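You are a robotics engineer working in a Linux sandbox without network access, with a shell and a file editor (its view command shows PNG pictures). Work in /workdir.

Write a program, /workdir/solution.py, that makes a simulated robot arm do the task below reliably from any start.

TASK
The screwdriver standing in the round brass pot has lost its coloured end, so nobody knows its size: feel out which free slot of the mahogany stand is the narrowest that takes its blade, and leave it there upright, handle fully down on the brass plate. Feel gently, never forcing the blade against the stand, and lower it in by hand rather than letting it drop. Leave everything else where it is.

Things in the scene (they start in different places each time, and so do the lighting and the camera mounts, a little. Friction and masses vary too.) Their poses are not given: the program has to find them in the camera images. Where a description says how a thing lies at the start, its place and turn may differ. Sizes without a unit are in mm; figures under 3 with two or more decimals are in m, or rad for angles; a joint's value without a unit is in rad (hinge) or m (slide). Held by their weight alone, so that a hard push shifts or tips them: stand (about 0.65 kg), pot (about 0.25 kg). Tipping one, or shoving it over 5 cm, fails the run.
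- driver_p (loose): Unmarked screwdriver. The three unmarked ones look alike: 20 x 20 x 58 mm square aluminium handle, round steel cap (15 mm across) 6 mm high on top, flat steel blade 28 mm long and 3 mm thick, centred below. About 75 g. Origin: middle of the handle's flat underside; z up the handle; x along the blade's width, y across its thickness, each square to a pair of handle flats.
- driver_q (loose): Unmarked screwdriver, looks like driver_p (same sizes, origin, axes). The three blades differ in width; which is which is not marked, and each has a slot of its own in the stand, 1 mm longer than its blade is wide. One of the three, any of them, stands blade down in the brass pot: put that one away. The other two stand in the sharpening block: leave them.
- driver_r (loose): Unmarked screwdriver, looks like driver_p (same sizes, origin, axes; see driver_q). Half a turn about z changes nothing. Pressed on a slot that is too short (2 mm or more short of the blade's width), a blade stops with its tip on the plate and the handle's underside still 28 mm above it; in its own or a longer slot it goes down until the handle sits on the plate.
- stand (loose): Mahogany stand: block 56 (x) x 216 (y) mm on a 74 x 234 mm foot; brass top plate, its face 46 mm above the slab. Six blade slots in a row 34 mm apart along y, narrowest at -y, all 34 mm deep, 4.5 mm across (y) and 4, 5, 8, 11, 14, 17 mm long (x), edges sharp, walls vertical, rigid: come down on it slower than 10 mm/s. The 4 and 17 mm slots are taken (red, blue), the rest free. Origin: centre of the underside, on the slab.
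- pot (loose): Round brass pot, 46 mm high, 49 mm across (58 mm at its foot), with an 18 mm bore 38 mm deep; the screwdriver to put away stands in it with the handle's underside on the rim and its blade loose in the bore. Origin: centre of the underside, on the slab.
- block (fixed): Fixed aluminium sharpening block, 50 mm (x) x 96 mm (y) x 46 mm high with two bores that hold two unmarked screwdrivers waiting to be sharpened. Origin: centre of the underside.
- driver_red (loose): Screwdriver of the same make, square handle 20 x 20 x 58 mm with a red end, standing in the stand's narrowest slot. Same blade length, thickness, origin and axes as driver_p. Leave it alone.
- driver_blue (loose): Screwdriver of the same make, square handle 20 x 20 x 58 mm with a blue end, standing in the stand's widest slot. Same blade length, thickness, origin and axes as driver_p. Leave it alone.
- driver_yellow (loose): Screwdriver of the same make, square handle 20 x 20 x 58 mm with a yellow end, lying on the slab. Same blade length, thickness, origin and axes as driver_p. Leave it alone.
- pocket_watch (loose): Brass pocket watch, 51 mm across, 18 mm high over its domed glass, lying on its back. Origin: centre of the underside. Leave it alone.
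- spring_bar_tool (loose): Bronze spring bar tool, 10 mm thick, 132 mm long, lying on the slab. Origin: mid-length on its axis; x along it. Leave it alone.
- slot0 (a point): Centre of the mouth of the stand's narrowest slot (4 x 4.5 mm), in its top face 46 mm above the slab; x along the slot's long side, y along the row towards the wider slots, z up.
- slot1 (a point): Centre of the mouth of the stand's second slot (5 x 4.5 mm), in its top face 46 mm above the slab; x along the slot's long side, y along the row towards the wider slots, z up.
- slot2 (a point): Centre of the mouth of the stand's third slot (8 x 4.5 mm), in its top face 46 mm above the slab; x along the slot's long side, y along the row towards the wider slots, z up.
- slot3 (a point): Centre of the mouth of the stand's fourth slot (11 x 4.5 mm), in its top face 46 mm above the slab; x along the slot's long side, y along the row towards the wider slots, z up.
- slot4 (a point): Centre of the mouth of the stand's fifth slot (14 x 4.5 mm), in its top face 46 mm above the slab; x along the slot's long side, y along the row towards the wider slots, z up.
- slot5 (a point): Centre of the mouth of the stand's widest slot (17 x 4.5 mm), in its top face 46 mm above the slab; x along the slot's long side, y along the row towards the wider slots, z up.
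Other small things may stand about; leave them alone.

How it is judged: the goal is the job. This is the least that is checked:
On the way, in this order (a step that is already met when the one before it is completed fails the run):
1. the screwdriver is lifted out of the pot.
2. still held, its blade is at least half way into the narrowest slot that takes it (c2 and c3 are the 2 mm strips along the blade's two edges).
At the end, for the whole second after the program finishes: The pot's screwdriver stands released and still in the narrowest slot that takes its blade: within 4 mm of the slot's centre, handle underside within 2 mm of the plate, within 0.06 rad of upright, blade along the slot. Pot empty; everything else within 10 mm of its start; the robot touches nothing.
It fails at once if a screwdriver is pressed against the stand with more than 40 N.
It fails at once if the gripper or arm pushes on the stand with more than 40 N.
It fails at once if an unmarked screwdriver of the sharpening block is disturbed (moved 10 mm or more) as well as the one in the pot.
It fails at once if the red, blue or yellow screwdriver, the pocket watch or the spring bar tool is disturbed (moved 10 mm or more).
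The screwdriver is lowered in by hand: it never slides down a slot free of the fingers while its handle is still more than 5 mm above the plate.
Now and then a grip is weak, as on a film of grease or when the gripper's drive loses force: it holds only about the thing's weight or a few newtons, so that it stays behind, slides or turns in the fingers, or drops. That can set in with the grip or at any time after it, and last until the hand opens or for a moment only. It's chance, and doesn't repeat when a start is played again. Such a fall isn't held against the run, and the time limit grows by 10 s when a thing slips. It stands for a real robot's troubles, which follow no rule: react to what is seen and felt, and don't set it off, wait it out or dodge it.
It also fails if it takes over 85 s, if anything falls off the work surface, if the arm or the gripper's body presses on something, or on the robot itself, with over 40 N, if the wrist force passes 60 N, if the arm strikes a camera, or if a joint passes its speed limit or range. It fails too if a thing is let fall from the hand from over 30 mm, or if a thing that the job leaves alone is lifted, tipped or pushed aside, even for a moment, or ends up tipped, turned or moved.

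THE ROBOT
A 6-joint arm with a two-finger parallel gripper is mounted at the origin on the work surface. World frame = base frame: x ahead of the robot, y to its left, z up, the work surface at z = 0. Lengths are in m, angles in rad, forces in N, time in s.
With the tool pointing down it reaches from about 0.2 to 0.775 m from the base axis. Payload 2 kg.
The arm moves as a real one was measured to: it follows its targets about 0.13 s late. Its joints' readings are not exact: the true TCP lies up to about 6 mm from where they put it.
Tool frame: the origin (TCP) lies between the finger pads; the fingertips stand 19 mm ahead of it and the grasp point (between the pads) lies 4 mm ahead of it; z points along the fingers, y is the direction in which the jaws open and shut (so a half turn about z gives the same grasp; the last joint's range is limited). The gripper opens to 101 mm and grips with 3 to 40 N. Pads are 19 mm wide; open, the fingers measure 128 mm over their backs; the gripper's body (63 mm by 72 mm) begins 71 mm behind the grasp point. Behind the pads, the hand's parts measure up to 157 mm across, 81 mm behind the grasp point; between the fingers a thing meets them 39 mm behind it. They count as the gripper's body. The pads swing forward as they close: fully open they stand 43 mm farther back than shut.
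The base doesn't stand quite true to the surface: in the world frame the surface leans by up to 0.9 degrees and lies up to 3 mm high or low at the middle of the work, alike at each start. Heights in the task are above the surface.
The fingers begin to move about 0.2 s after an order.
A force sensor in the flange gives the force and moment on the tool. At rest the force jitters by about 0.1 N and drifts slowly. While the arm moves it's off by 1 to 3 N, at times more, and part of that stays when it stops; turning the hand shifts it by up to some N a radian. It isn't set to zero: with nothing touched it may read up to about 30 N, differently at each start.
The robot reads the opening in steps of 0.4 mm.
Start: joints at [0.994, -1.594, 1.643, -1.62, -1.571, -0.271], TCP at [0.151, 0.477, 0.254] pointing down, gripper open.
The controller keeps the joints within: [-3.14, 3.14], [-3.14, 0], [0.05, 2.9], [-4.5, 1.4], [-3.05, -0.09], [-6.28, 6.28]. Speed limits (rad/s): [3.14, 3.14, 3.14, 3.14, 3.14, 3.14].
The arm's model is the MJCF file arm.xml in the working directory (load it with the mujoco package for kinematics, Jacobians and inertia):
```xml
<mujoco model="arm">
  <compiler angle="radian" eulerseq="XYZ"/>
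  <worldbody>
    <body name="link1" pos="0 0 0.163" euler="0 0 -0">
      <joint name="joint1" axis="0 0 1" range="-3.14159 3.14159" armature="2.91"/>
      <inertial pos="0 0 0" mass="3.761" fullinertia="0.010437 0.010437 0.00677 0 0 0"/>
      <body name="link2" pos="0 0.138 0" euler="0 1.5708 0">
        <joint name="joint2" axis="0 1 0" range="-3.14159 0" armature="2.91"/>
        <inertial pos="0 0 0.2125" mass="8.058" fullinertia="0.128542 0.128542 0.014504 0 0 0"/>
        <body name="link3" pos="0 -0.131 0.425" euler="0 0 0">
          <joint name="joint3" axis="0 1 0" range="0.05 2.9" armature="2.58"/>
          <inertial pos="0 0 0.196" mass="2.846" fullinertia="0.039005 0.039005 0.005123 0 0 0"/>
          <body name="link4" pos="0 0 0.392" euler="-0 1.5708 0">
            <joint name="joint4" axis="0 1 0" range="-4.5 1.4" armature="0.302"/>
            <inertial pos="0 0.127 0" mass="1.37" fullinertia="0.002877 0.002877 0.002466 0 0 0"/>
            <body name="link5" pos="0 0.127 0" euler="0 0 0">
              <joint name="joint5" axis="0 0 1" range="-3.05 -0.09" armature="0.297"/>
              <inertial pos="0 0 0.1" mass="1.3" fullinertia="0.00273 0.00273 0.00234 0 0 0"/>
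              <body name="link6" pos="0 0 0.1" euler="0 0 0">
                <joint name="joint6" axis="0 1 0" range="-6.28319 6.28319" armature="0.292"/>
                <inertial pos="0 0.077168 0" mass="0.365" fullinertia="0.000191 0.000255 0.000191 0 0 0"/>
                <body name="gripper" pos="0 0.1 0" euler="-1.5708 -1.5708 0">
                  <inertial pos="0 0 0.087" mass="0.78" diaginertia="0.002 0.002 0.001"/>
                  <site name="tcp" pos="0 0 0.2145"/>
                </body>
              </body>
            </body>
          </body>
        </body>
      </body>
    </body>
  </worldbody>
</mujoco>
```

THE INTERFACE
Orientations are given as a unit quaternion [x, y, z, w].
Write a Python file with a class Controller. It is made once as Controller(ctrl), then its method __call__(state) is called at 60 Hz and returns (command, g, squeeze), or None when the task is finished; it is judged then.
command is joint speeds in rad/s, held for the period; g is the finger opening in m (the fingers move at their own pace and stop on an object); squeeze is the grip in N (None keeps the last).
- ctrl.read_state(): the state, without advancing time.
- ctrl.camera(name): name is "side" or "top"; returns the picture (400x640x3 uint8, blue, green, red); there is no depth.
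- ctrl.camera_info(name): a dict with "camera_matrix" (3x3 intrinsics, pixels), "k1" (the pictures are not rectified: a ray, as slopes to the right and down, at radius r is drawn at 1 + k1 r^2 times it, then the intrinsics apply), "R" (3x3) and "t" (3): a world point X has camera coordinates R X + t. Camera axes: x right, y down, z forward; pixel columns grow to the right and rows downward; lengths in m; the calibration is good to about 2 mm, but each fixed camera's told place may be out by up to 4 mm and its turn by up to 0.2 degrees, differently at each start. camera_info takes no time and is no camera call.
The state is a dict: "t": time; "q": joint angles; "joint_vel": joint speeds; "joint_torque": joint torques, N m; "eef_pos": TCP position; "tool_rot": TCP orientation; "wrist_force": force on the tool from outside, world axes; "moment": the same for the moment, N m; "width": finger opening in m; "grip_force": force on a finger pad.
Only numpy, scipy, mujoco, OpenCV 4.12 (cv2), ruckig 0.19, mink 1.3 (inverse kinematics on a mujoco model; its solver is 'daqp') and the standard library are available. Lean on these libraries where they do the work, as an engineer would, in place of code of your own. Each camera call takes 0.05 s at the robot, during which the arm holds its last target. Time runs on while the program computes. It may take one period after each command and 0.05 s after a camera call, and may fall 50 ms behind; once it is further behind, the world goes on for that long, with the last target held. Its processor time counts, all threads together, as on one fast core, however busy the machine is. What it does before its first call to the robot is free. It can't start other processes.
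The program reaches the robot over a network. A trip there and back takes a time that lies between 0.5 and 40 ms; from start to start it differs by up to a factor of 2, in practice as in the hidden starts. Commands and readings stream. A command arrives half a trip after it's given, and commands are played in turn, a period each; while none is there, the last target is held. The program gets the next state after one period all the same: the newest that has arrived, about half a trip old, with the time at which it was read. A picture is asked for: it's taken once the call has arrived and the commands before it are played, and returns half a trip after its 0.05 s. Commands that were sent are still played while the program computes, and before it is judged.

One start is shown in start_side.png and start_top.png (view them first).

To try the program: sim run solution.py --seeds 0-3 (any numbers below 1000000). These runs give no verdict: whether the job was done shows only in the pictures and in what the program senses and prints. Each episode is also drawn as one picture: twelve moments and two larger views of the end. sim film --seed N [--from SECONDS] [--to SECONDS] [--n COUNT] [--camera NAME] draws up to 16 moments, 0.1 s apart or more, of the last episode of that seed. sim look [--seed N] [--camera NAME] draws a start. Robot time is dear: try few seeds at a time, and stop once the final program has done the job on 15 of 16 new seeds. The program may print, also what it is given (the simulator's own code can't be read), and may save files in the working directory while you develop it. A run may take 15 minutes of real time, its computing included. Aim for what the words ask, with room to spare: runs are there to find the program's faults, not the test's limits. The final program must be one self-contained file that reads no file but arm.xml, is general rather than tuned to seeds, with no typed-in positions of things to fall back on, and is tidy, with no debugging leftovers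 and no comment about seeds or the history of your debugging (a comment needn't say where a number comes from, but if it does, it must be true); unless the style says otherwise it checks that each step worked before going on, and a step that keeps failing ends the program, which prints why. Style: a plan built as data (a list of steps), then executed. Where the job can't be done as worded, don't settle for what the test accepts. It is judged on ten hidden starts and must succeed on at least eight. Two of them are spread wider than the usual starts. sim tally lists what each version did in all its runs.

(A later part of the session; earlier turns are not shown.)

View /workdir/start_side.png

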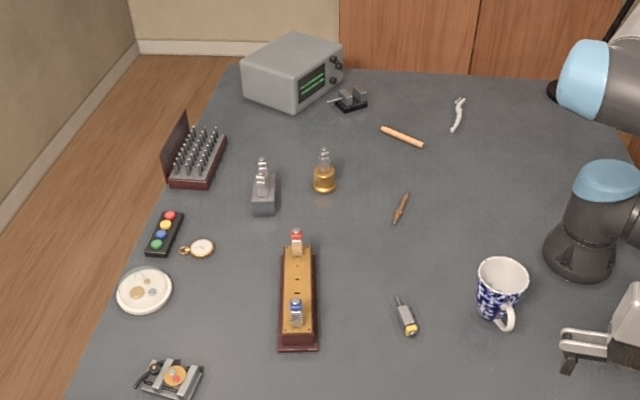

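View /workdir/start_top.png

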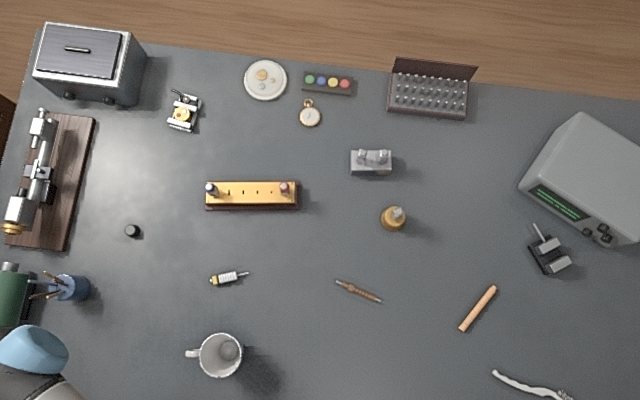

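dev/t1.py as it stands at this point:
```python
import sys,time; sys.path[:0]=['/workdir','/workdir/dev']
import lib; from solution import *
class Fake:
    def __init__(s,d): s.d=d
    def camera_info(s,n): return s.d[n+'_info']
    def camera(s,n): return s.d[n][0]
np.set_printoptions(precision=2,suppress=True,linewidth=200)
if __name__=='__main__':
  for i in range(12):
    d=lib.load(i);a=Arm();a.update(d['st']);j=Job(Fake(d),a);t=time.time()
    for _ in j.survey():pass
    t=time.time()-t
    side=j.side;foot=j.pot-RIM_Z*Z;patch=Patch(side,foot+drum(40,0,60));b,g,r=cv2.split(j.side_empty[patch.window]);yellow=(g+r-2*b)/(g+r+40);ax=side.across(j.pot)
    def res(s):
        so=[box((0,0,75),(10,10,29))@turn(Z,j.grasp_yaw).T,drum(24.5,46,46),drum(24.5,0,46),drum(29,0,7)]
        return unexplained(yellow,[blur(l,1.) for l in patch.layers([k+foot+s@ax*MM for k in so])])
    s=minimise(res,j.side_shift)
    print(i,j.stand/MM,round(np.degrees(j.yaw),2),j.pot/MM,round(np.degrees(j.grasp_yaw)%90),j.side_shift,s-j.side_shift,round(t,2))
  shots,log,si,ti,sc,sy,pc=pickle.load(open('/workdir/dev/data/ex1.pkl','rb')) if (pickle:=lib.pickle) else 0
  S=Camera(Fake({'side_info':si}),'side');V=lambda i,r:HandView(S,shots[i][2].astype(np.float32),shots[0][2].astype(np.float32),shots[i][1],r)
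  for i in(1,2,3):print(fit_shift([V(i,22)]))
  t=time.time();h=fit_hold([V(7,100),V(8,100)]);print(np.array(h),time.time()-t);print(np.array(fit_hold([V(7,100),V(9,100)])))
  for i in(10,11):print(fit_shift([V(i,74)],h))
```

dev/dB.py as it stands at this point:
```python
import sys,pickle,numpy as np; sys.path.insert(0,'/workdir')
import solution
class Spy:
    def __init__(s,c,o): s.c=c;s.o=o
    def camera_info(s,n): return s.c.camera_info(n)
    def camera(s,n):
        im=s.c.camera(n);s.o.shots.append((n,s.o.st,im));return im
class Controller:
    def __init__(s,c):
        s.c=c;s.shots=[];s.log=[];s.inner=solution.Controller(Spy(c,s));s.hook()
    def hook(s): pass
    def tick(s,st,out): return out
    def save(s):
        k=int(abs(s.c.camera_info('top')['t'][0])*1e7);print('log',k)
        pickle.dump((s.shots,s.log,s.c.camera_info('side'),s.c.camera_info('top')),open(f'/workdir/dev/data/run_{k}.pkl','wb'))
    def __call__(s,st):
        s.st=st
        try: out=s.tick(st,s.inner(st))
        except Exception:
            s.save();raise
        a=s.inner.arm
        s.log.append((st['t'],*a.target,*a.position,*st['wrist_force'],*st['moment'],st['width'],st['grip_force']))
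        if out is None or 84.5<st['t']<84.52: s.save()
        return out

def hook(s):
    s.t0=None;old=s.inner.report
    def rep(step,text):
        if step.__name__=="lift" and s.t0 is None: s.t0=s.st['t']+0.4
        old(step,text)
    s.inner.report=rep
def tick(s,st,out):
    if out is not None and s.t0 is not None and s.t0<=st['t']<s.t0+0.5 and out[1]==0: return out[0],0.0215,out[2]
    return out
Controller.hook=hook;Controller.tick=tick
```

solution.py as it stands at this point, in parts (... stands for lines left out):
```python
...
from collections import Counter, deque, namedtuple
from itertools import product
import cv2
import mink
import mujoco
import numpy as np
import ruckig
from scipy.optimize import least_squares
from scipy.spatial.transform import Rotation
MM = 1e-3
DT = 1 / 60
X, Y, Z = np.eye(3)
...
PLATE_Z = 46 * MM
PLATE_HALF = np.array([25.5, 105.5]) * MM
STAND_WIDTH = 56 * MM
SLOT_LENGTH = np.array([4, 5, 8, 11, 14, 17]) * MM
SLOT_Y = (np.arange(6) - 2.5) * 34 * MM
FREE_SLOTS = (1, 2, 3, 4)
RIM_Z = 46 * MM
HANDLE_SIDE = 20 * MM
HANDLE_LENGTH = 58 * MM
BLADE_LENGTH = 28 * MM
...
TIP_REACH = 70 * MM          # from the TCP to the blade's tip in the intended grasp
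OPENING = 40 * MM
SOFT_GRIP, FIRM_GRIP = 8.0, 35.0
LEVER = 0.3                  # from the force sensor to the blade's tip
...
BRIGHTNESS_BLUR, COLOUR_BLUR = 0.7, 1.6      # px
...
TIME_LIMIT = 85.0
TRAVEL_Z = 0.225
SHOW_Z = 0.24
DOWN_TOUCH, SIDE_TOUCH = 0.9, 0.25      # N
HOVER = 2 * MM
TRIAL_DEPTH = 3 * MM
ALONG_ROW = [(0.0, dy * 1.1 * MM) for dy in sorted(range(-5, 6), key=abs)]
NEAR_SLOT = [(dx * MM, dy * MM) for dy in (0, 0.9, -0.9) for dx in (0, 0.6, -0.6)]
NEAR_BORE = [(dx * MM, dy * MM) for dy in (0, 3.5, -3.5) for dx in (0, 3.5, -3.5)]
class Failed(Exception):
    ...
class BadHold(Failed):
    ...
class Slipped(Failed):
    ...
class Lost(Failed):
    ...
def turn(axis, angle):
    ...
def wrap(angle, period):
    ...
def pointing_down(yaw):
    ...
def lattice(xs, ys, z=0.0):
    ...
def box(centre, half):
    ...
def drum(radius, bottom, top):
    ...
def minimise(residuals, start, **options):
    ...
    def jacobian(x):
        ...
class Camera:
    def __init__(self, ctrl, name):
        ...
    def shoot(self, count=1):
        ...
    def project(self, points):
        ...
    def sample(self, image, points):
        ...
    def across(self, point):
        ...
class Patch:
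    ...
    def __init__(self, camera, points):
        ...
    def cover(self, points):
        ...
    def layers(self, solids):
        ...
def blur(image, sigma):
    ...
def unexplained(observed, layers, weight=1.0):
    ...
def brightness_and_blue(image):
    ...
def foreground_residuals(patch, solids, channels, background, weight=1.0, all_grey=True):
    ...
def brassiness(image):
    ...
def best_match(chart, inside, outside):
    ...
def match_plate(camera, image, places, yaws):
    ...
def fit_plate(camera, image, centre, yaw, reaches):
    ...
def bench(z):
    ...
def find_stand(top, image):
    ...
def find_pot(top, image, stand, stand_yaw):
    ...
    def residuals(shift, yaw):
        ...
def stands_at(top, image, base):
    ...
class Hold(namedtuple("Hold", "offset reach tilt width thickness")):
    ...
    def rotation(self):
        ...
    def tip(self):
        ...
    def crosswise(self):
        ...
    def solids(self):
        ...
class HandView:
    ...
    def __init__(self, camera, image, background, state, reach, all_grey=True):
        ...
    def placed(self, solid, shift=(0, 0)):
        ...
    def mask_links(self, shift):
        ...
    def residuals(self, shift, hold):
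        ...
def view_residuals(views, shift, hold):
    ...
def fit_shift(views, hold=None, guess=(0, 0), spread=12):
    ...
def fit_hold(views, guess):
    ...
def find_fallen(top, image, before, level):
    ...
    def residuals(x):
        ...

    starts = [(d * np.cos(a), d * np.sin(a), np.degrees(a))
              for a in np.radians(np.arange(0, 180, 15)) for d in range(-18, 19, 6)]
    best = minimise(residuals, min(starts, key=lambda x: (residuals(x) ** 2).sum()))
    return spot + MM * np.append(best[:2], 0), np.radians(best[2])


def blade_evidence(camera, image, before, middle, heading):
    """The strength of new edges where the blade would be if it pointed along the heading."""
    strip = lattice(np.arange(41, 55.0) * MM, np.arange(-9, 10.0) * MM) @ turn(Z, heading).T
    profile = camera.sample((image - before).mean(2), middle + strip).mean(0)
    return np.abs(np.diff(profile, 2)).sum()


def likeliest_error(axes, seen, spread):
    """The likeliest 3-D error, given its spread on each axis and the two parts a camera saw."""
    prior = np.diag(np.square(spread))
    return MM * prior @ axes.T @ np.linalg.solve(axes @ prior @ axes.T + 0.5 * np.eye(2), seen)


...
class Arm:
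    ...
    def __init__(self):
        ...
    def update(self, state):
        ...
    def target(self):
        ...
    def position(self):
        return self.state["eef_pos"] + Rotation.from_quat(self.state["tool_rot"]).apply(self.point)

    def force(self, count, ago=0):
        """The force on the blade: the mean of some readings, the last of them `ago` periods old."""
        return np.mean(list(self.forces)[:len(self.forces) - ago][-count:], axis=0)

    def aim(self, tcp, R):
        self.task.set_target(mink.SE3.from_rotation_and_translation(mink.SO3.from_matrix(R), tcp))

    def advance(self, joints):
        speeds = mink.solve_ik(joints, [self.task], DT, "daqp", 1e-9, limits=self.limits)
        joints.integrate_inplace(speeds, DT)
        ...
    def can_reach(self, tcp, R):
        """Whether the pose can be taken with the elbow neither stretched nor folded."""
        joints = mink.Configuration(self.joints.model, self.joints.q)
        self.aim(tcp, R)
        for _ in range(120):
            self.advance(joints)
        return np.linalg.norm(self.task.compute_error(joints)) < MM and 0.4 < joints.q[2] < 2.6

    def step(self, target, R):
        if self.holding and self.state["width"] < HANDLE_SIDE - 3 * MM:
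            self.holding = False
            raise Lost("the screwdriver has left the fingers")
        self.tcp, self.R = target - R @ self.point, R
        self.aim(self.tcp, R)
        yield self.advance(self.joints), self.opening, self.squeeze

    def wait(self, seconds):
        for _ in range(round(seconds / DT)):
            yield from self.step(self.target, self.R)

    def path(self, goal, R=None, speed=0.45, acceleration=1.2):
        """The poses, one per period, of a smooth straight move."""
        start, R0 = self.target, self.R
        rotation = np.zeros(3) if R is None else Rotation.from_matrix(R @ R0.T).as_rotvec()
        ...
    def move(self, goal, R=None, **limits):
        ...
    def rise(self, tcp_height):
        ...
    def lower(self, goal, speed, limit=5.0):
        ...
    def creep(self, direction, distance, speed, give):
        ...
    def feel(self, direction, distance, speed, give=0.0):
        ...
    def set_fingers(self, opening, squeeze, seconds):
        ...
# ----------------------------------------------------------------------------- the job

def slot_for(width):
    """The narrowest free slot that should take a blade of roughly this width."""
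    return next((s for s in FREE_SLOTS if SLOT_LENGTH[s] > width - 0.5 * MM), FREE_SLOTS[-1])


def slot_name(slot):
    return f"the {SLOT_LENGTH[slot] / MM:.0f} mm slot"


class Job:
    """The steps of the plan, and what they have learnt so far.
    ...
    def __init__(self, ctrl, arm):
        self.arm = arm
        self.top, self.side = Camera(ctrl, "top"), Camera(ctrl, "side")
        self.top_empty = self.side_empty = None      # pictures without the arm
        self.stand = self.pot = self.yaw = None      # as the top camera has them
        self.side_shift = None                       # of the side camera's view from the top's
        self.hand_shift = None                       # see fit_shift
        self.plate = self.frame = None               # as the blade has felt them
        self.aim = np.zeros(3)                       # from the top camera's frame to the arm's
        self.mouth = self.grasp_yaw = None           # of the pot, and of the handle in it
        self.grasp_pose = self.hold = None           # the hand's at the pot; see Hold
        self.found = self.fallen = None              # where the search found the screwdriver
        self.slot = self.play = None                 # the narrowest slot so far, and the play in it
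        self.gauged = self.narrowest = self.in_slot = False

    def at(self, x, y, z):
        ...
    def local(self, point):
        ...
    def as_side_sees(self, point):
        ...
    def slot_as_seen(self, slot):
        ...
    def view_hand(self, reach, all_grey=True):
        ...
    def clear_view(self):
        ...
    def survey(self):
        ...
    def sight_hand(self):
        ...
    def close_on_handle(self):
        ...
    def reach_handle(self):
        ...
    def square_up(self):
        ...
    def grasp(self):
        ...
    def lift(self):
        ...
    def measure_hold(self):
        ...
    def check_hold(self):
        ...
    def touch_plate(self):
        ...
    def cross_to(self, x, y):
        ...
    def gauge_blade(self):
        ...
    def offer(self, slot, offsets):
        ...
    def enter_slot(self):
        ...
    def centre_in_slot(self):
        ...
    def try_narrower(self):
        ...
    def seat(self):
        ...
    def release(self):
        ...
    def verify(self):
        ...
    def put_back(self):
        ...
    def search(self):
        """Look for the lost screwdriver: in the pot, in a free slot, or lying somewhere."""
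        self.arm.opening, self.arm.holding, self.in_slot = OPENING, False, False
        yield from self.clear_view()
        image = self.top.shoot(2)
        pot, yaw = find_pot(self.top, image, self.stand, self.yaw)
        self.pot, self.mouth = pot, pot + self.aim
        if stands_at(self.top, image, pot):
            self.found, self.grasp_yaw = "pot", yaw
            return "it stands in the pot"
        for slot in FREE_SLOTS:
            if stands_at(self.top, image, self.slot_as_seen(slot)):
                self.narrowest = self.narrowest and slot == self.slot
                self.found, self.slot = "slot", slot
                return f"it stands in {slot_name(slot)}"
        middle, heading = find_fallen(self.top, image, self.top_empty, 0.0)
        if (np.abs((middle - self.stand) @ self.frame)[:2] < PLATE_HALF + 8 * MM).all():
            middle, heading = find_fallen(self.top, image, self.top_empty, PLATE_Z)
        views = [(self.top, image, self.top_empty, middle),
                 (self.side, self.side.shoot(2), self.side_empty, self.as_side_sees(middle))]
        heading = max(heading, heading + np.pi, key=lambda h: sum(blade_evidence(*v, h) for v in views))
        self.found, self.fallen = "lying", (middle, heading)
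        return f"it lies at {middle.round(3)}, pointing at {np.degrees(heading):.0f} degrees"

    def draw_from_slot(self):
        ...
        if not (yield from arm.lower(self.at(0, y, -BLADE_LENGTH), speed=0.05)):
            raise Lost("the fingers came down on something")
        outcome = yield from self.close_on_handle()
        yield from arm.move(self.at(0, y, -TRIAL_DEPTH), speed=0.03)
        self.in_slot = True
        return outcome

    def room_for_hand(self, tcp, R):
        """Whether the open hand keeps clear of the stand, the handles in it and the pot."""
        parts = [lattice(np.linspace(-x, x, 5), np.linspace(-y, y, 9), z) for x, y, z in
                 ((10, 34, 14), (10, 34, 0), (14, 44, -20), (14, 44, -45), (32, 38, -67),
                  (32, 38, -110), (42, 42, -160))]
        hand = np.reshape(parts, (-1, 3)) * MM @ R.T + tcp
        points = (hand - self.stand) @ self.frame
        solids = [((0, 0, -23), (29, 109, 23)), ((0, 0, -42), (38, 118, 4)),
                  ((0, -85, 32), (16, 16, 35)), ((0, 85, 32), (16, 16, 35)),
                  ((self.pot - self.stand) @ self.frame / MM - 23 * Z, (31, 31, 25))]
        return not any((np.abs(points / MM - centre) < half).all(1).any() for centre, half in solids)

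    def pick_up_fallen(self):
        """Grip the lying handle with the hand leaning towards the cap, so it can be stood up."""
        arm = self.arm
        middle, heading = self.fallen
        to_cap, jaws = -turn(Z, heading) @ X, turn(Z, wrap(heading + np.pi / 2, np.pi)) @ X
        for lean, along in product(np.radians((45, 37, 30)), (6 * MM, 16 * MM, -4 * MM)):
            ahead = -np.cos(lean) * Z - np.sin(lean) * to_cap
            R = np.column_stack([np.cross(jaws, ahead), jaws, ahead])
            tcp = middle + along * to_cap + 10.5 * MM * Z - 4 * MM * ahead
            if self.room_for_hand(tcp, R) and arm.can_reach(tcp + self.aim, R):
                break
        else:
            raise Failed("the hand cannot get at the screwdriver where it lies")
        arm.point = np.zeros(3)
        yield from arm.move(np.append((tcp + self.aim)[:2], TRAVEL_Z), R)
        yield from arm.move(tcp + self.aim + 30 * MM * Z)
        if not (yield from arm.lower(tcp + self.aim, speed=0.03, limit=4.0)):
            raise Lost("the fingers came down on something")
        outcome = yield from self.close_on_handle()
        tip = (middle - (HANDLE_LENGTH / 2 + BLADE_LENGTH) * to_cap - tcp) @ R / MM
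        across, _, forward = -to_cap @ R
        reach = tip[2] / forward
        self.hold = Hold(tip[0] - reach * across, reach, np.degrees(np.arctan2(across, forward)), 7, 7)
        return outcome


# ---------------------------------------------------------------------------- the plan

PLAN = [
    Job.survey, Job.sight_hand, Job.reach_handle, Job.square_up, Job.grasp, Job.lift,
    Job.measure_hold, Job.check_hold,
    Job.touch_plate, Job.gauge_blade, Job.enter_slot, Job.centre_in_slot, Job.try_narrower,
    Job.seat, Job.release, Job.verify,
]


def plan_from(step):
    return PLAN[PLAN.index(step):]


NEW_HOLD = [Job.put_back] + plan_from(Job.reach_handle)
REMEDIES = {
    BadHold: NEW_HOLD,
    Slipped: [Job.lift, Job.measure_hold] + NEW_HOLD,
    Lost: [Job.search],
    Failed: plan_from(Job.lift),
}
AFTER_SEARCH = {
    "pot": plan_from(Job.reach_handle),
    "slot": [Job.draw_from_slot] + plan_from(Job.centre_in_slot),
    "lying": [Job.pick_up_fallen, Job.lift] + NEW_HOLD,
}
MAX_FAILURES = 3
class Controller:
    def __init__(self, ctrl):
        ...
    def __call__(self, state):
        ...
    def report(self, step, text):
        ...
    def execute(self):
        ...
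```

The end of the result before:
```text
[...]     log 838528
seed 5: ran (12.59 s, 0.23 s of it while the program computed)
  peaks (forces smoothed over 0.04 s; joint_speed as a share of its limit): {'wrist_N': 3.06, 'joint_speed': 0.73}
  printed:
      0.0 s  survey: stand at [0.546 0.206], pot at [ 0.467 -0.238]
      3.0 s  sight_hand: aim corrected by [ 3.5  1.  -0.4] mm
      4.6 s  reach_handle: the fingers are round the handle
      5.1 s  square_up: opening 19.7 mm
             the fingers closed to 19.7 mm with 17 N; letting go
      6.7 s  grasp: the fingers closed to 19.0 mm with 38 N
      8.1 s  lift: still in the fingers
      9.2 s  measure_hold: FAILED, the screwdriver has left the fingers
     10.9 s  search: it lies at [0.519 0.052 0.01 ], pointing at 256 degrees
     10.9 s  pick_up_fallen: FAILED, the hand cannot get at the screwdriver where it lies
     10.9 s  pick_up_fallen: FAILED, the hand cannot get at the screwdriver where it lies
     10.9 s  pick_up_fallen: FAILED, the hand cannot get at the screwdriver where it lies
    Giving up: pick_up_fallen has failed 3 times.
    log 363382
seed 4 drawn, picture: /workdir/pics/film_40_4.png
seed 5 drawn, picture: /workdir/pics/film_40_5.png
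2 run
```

```bash
cd /workdir; python - <<'E'
s=open('solution.py').read()
def rep(a,b):
    global s
    assert s.count(a)==1,(s.count(a),a)
    s=s.replace(a,b)
def between(a,b,new):
    global s
    i=s.index(a);j=s.index(b,i) if b else len(s)
    s=s[:i]+new+s[j:]
between('    def aim(self, tcp, R):','    def wait(','''    def step(self, target, R):
        if self.holding and self.state["width"] < HANDLE_SIDE - 3 * MM:
            self.holding = False
            raise Lost("the screwdriver has left the fingers")
        self.tcp, self.R = target - R @ self.point, R
        self.task.set_target(mink.SE3.from_rotation_and_translation(mink.SO3.from_matrix(R), self.tcp))
        speeds = mink.solve_ik(self.joints, [self.task], DT, "daqp", 1e-9, limits=self.limits)
        self.joints.integrate_inplace(speeds, DT)
        yield speeds, self.opening, self.squeeze

''')
between('def blade_evidence','def likeliest_error','''def blade_profile(camera, image, before, middle, heading):
    """The change in brightness, mm by mm, across where the blade of a lying handle would be."""
    strip = lattice(np.arange(41, 55.0) * MM, np.arange(-9, 10.0) * MM) @ turn(Z, heading).T
    return camera.sample((image - before).mean(2), middle + strip).mean(0)


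def clearest_spot(top, image):
    """The place within easy reach that is farthest from anything in the picture."""
    places = bench(0.0)
    chart = top.sample(image, places)
    edges = np.abs(blur(chart, 0.7) - blur(chart, 2.5)).max(-1) > 9
    room = cv2.distanceTransform(np.uint8(~edges), cv2.DIST_L2, 5) * 3 * MM
    radius = np.linalg.norm(places, axis=-1)
    room[(np.abs(radius - 0.52) > 0.14) | (np.abs(places[..., 1]) > 0.6 * radius)] = 0
    if room.max() < 55 * MM:
        raise Failed("there is no clear place on the bench")
    return places[np.unravel_index(room.argmax(), room.shape)]


''')
rep('''        heading = max(heading, heading + np.pi, key=lambda h: sum(blade_evidence(*v, h) for v in views))
        self.found, self.fallen = "lying", (middle, heading)
''','''        heading = max(heading, heading + np.pi, key=lambda h: sum(
            np.abs(np.diff(blade_profile(*view, h), 2)).sum() for view in views))
        self.found, self.fallen = "lying", (middle + self.aim, heading)
''')
between('    def room_for_hand','# ---------------------------------------------------------------------------- the plan','''    def pick_up_fallen(self):
        """Grip the lying handle from straight above, which takes the least room."""
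        arm = self.arm
        middle, heading = self.fallen
        if not 0.25 < np.linalg.norm(middle[:2]) < 0.76:
            raise Failed("the screwdriver lies out of reach")
        tcp, R = lying_grasp(middle, heading, 0.0)
        arm.point, arm.opening = (middle - tcp) @ R, OPENING - 6 * MM
        yield from arm.move(np.append(middle[:2], 0.17), R)
        yield from arm.move(middle + (80 if middle[2] > PLATE_Z else 40) * MM * Z)
        if not (yield from arm.lower(middle, speed=0.035, limit=4.0)):
            raise Lost("the fingers came down on something")
        self.to_blade = turn(Z, heading) @ X @ R
        return (yield from self.close_on_handle())

    def lean_grip(self):
        """Lay it in the clear and grip it with the hand leaning, so that it can be stood up."""
        arm = self.arm
        spot = clearest_spot(self.top, self.top_empty) + self.aim + HANDLE_SIDE / 2 * Z
        yield from arm.move(np.append(spot[:2], 0.15), pointing_down(0.0))
        yield from arm.move(spot + 9 * MM * Z)
        middle = yield from arm.feel(-Z, 20 * MM, 8 * MM)
        if middle is None:
            raise Lost("the handle did not come to rest on the bench")
        arm.holding = False
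        yield from arm.set_fingers(OPENING - 8 * MM, SOFT_GRIP, 0.35)
        to_blade = arm.R @ self.to_blade
        tcp, R = lying_grasp(middle, np.arctan2(to_blade[1], to_blade[0]), np.pi / 4)
        arm.point = np.zeros(3)
        yield from arm.move(tcp, R)
        yield from arm.wait(0.1)
        tip = (middle + (HANDLE_LENGTH / 2 + BLADE_LENGTH) * to_blade - tcp) @ R / MM
        across, _, forward = to_blade @ R
        reach = tip[2] / forward
        self.hold = Hold(tip[0] - reach * across, reach, np.degrees(np.arctan2(across, forward)), 7, 3)
        return (yield from self.close_on_handle())


''')
rep('''def slot_name(slot):''','''def lying_grasp(middle, heading, lean):
    """The TCP and orientation that grip a lying handle, with the hand leaning towards its cap."""
    to_blade, jaws = turn(Z, heading) @ X, turn(Z, wrap(heading + np.pi / 2, np.pi)) @ X
    ahead = np.sin(lean) * to_blade - np.cos(lean) * Z
    tcp = middle - 6 * MM * np.sin(lean) * to_blade + 10.5 * MM * Z - 4 * MM * ahead
    return tcp, np.column_stack([np.cross(jaws, ahead), jaws, ahead])


def slot_name(slot):''')
rep('''[Job.pick_up_fallen, Job.lift] + NEW_HOLD''','''[Job.pick_up_fallen, Job.lift, Job.lean_grip, Job.lift] + NEW_HOLD''')
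rep('''        self.found = self.fallen = None              # where the search found the screwdriver
''','''        self.found = self.fallen = None              # where the search found the screwdriver
        self.to_blade = None                         # its direction in the hand once picked up
''')
open('solution.py','w').write(s)
E
cd dev; cat > t4.py <<'E'
from t1 import *
o=[]
for i in range(12):
    d=lib.load(i);C=Camera(Fake(d),'top');im=np.mean(d['top'],0,dtype=np.float32)
    p=clearest_spot(C,im);im=im.astype(np.uint8);cv2.circle(im,tuple(C.project(p).astype(int).tolist()),25,(0,0,255),1);o.append(im[50:370,80:560])
cv2.imwrite('a.png',lib.grid(o,4))
E
python t4.py; cd ..; sim run dev/dB.py --seeds 4-5 | cut -c1-150
```

View /workdir/dev/a.png

```text
seed 4: ran (68.16 s, 0.47 s of it while the program computed)
  peaks (forces smoothed over 0.04 s; joint_speed as a share of its limit): {'wrist_N': 7.39, 'joint_speed': 0.56}
  printed:
      0.0 s  survey: stand at [0.594 0.209], pot at [ 0.396 -0.156]
      2.7 s  sight_hand: aim corrected by [ 4.5  1.5 -0.7] mm
      4.3 s  reach_handle: the fingers are round the handle
      4.8 s  square_up: opening 19.7 mm
      5.2 s  grasp: the fingers closed to 19.0 mm with 37 N
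      6.5 s  lift: still in the fingers
      7.7 s  measure_hold: FAILED, the screwdriver has left the fingers
      9.3 s  search: it lies at [0.522 0.153 0.01 ], pointing at 264 degrees
     14.3 s  pick_up_fallen: the fingers closed to 18.6 mm with 32 N
     15.8 s  lift: still in the fingers
     22.1 s  lean_grip: the fingers closed to 18.3 mm with 38 N
     23.6 s  lift: still in the fingers
     28.7 s  put_back: it stands in the pot
     31.1 s  reach_handle: the fingers are round the handle
     31.7 s  square_up: opening 19.7 mm
     32.0 s  grasp: the fingers closed to 19.0 mm with 37 N
     33.3 s  lift: still in the fingers
     36.5 s  measure_hold: offset 0.6, reach 68.7, tilt 2.1, width 9.6, thickness 3.2
     36.8 s  check_hold: the blade lies along the jaws
     40.6 s  touch_plate: plate corrected by [2.8 7.5 0.5] mm
     47.8 s  gauge_blade: the blade feels 9.9 mm wide
     50.3 s  enter_slot: the 11 mm slot takes the blade
     53.8 s  centre_in_slot: 1.2 mm of play along the 11 mm slot
     56.5 s  try_narrower: no free slot narrower than the 11 mm slot takes it
     63.1 s  seat: handle on the plate, blade 27.5 mm deep
     64.3 s  release: hand clear
     66.7 s  verify: the screwdriver stands in the 11 mm slot
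    log 838528
seed 5: ran (82.25 s, 0.77 s of it while the program computed)
  peaks (forces smoothed over 0.04 s; joint_speed as a share of its limit): {'wrist_N': 6.05, 'joint_speed': 0.73}
  printed:
      0.0 s  survey: stand at [0.546 0.206], pot at [ 0.467 -0.238]
      3.0 s  sight_hand: aim corrected by [ 3.5  0.9 -0.4] mm
      4.6 s  reach_handle: the fingers are round the handle
      5.1 s  square_up: opening 19.7 mm
      5.4 s  grasp: the fingers closed to 19.0 mm with 38 N
      6.8 s  lift: still in the fingers
      7.9 s  measure_hold: FAILED, the screwdriver has left the fingers
      9.6 s  search: it lies at [0.528 0.058 0.01 ], pointing at 278 degrees
     14.8 s  pick_up_fallen: the fingers closed to 18.6 mm with 35 N
     16.3 s  lift: still in the fingers
     21.6 s  lean_grip: the fingers closed to 18.3 mm with 37 N
     23.1 s  lift: still in the fingers
     28.6 s  put_back: it stands in the pot
     31.1 s  reach_handle: the fingers are round the handle
     31.6 s  square_up: opening 19.7 mm
     31.9 s  grasp: the fingers closed to 19.0 mm with 37 N
     33.3 s  lift: still in the fingers
     36.6 s  measure_hold: offset 1.7, reach 69.9, tilt 1.6, width 2.4, thickness 8.8
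     37.0 s  check_hold: FAILED, the blade lies across the jaws; a finger would meet the next handle
     42.6 s  put_back: it stands in the pot
     45.5 s  reach_handle: the fingers are round the handle
     46.0 s  square_up: opening 19.7 mm
     46.3 s  grasp: the fingers closed to 19.0 mm with 38 N
     47.6 s  lift: still in the fingers
     51.0 s  measure_hold: offset -1.9, reach 69.7, tilt 2.1, width 8.8, thickness 3.2
     51.3 s  check_hold: the blade lies along the jaws
     55.2 s  touch_plate: plate corrected by [ 0.9  4.  -0.2] mm
     62.3 s  gauge_blade: the blade feels 9.9 mm wide
     64.7 s  enter_slot: the 11 mm slot takes the blade
     67.9 s  centre_in_slot: 1.1 mm of play along the 11 mm slot
     70.6 s  try_narrower: no free slot narrower than the 11 mm slot takes it
     77.2 s  seat: handle on the plate, blade 27.6 mm deep
     78.4 s  release: hand clear
     80.8 s  verify: the screwdriver stands in the 11 mm slot
    log 363382
seed 4 drawn, picture: /workdir/pics/film_42_4.png
seed 5 drawn, picture: /workdir/pics/film_42_5.png
2 run
```

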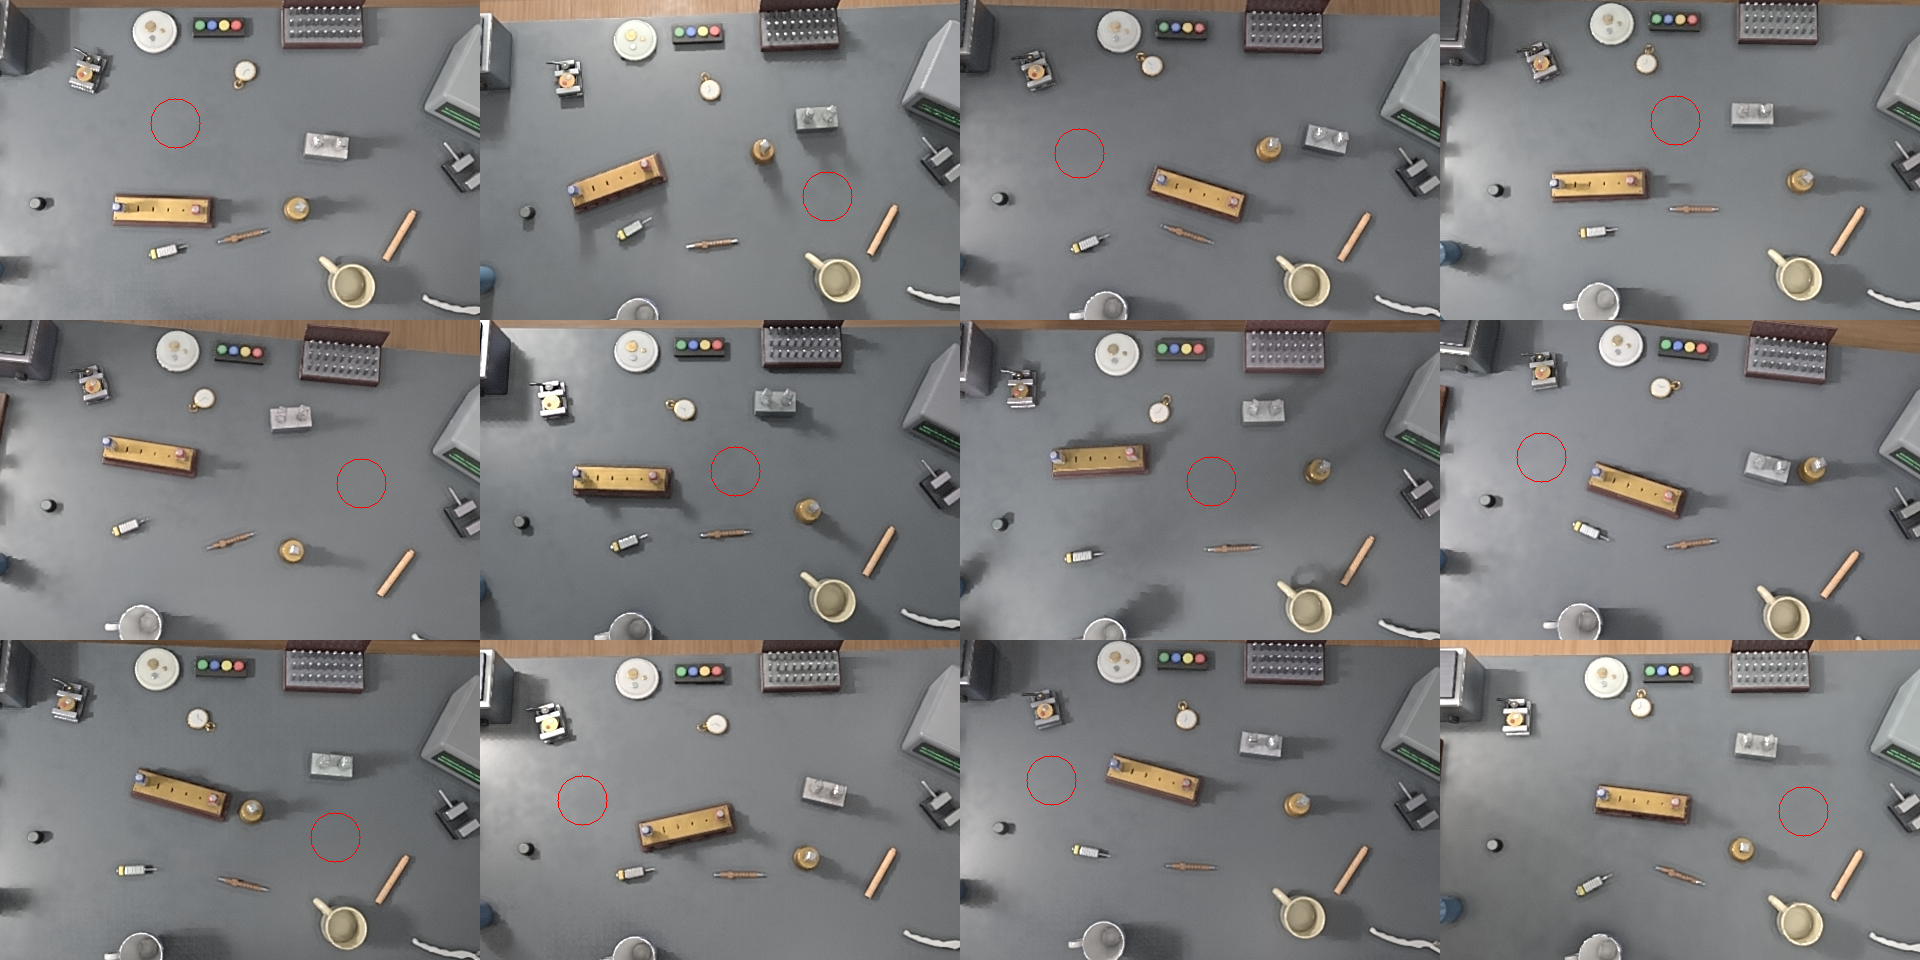

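View /workdir/pics/film_42_5.png

```bash
cd /workdir; time (for s in $(seq 100 139); do sim look --seed $s --camera top >/dev/null; done); ls pics | grep look | head -50 | tr '\n' ' '
```

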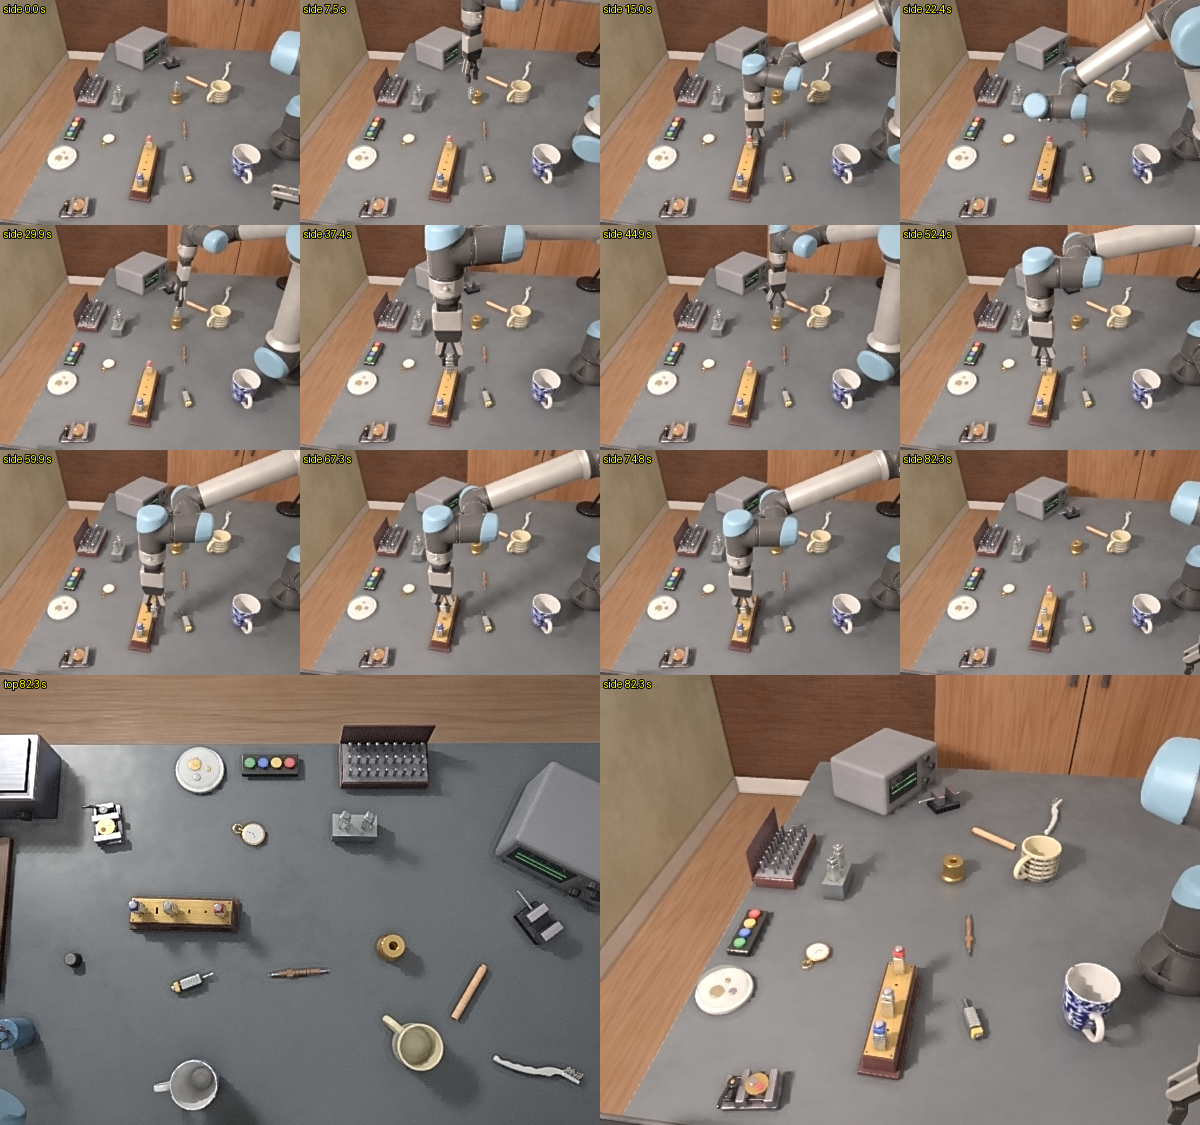

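```text
look_1.png look_10.png look_11.png look_12.png look_13.png look_14.png look_15.png look_16.png look_17.png look_18.png look_19.png look_2.png look_20.png look_21.png look_22.png look_23.png look_24.png look_25.png look_26.png look_27.png look_28.png look_29.png look_3.png look_30.png look_31.png look_32.png look_33.png look_34.png look_35.png look_36.png look_37.png look_38.png look_39.png look_4.png look_40.png look_41.png look_42.png look_43.png look_5.png look_6.png look_7.png look_8.png look_9.png 

real	1m35.243s
user	0m0.867s
sys	0m0.220s
```

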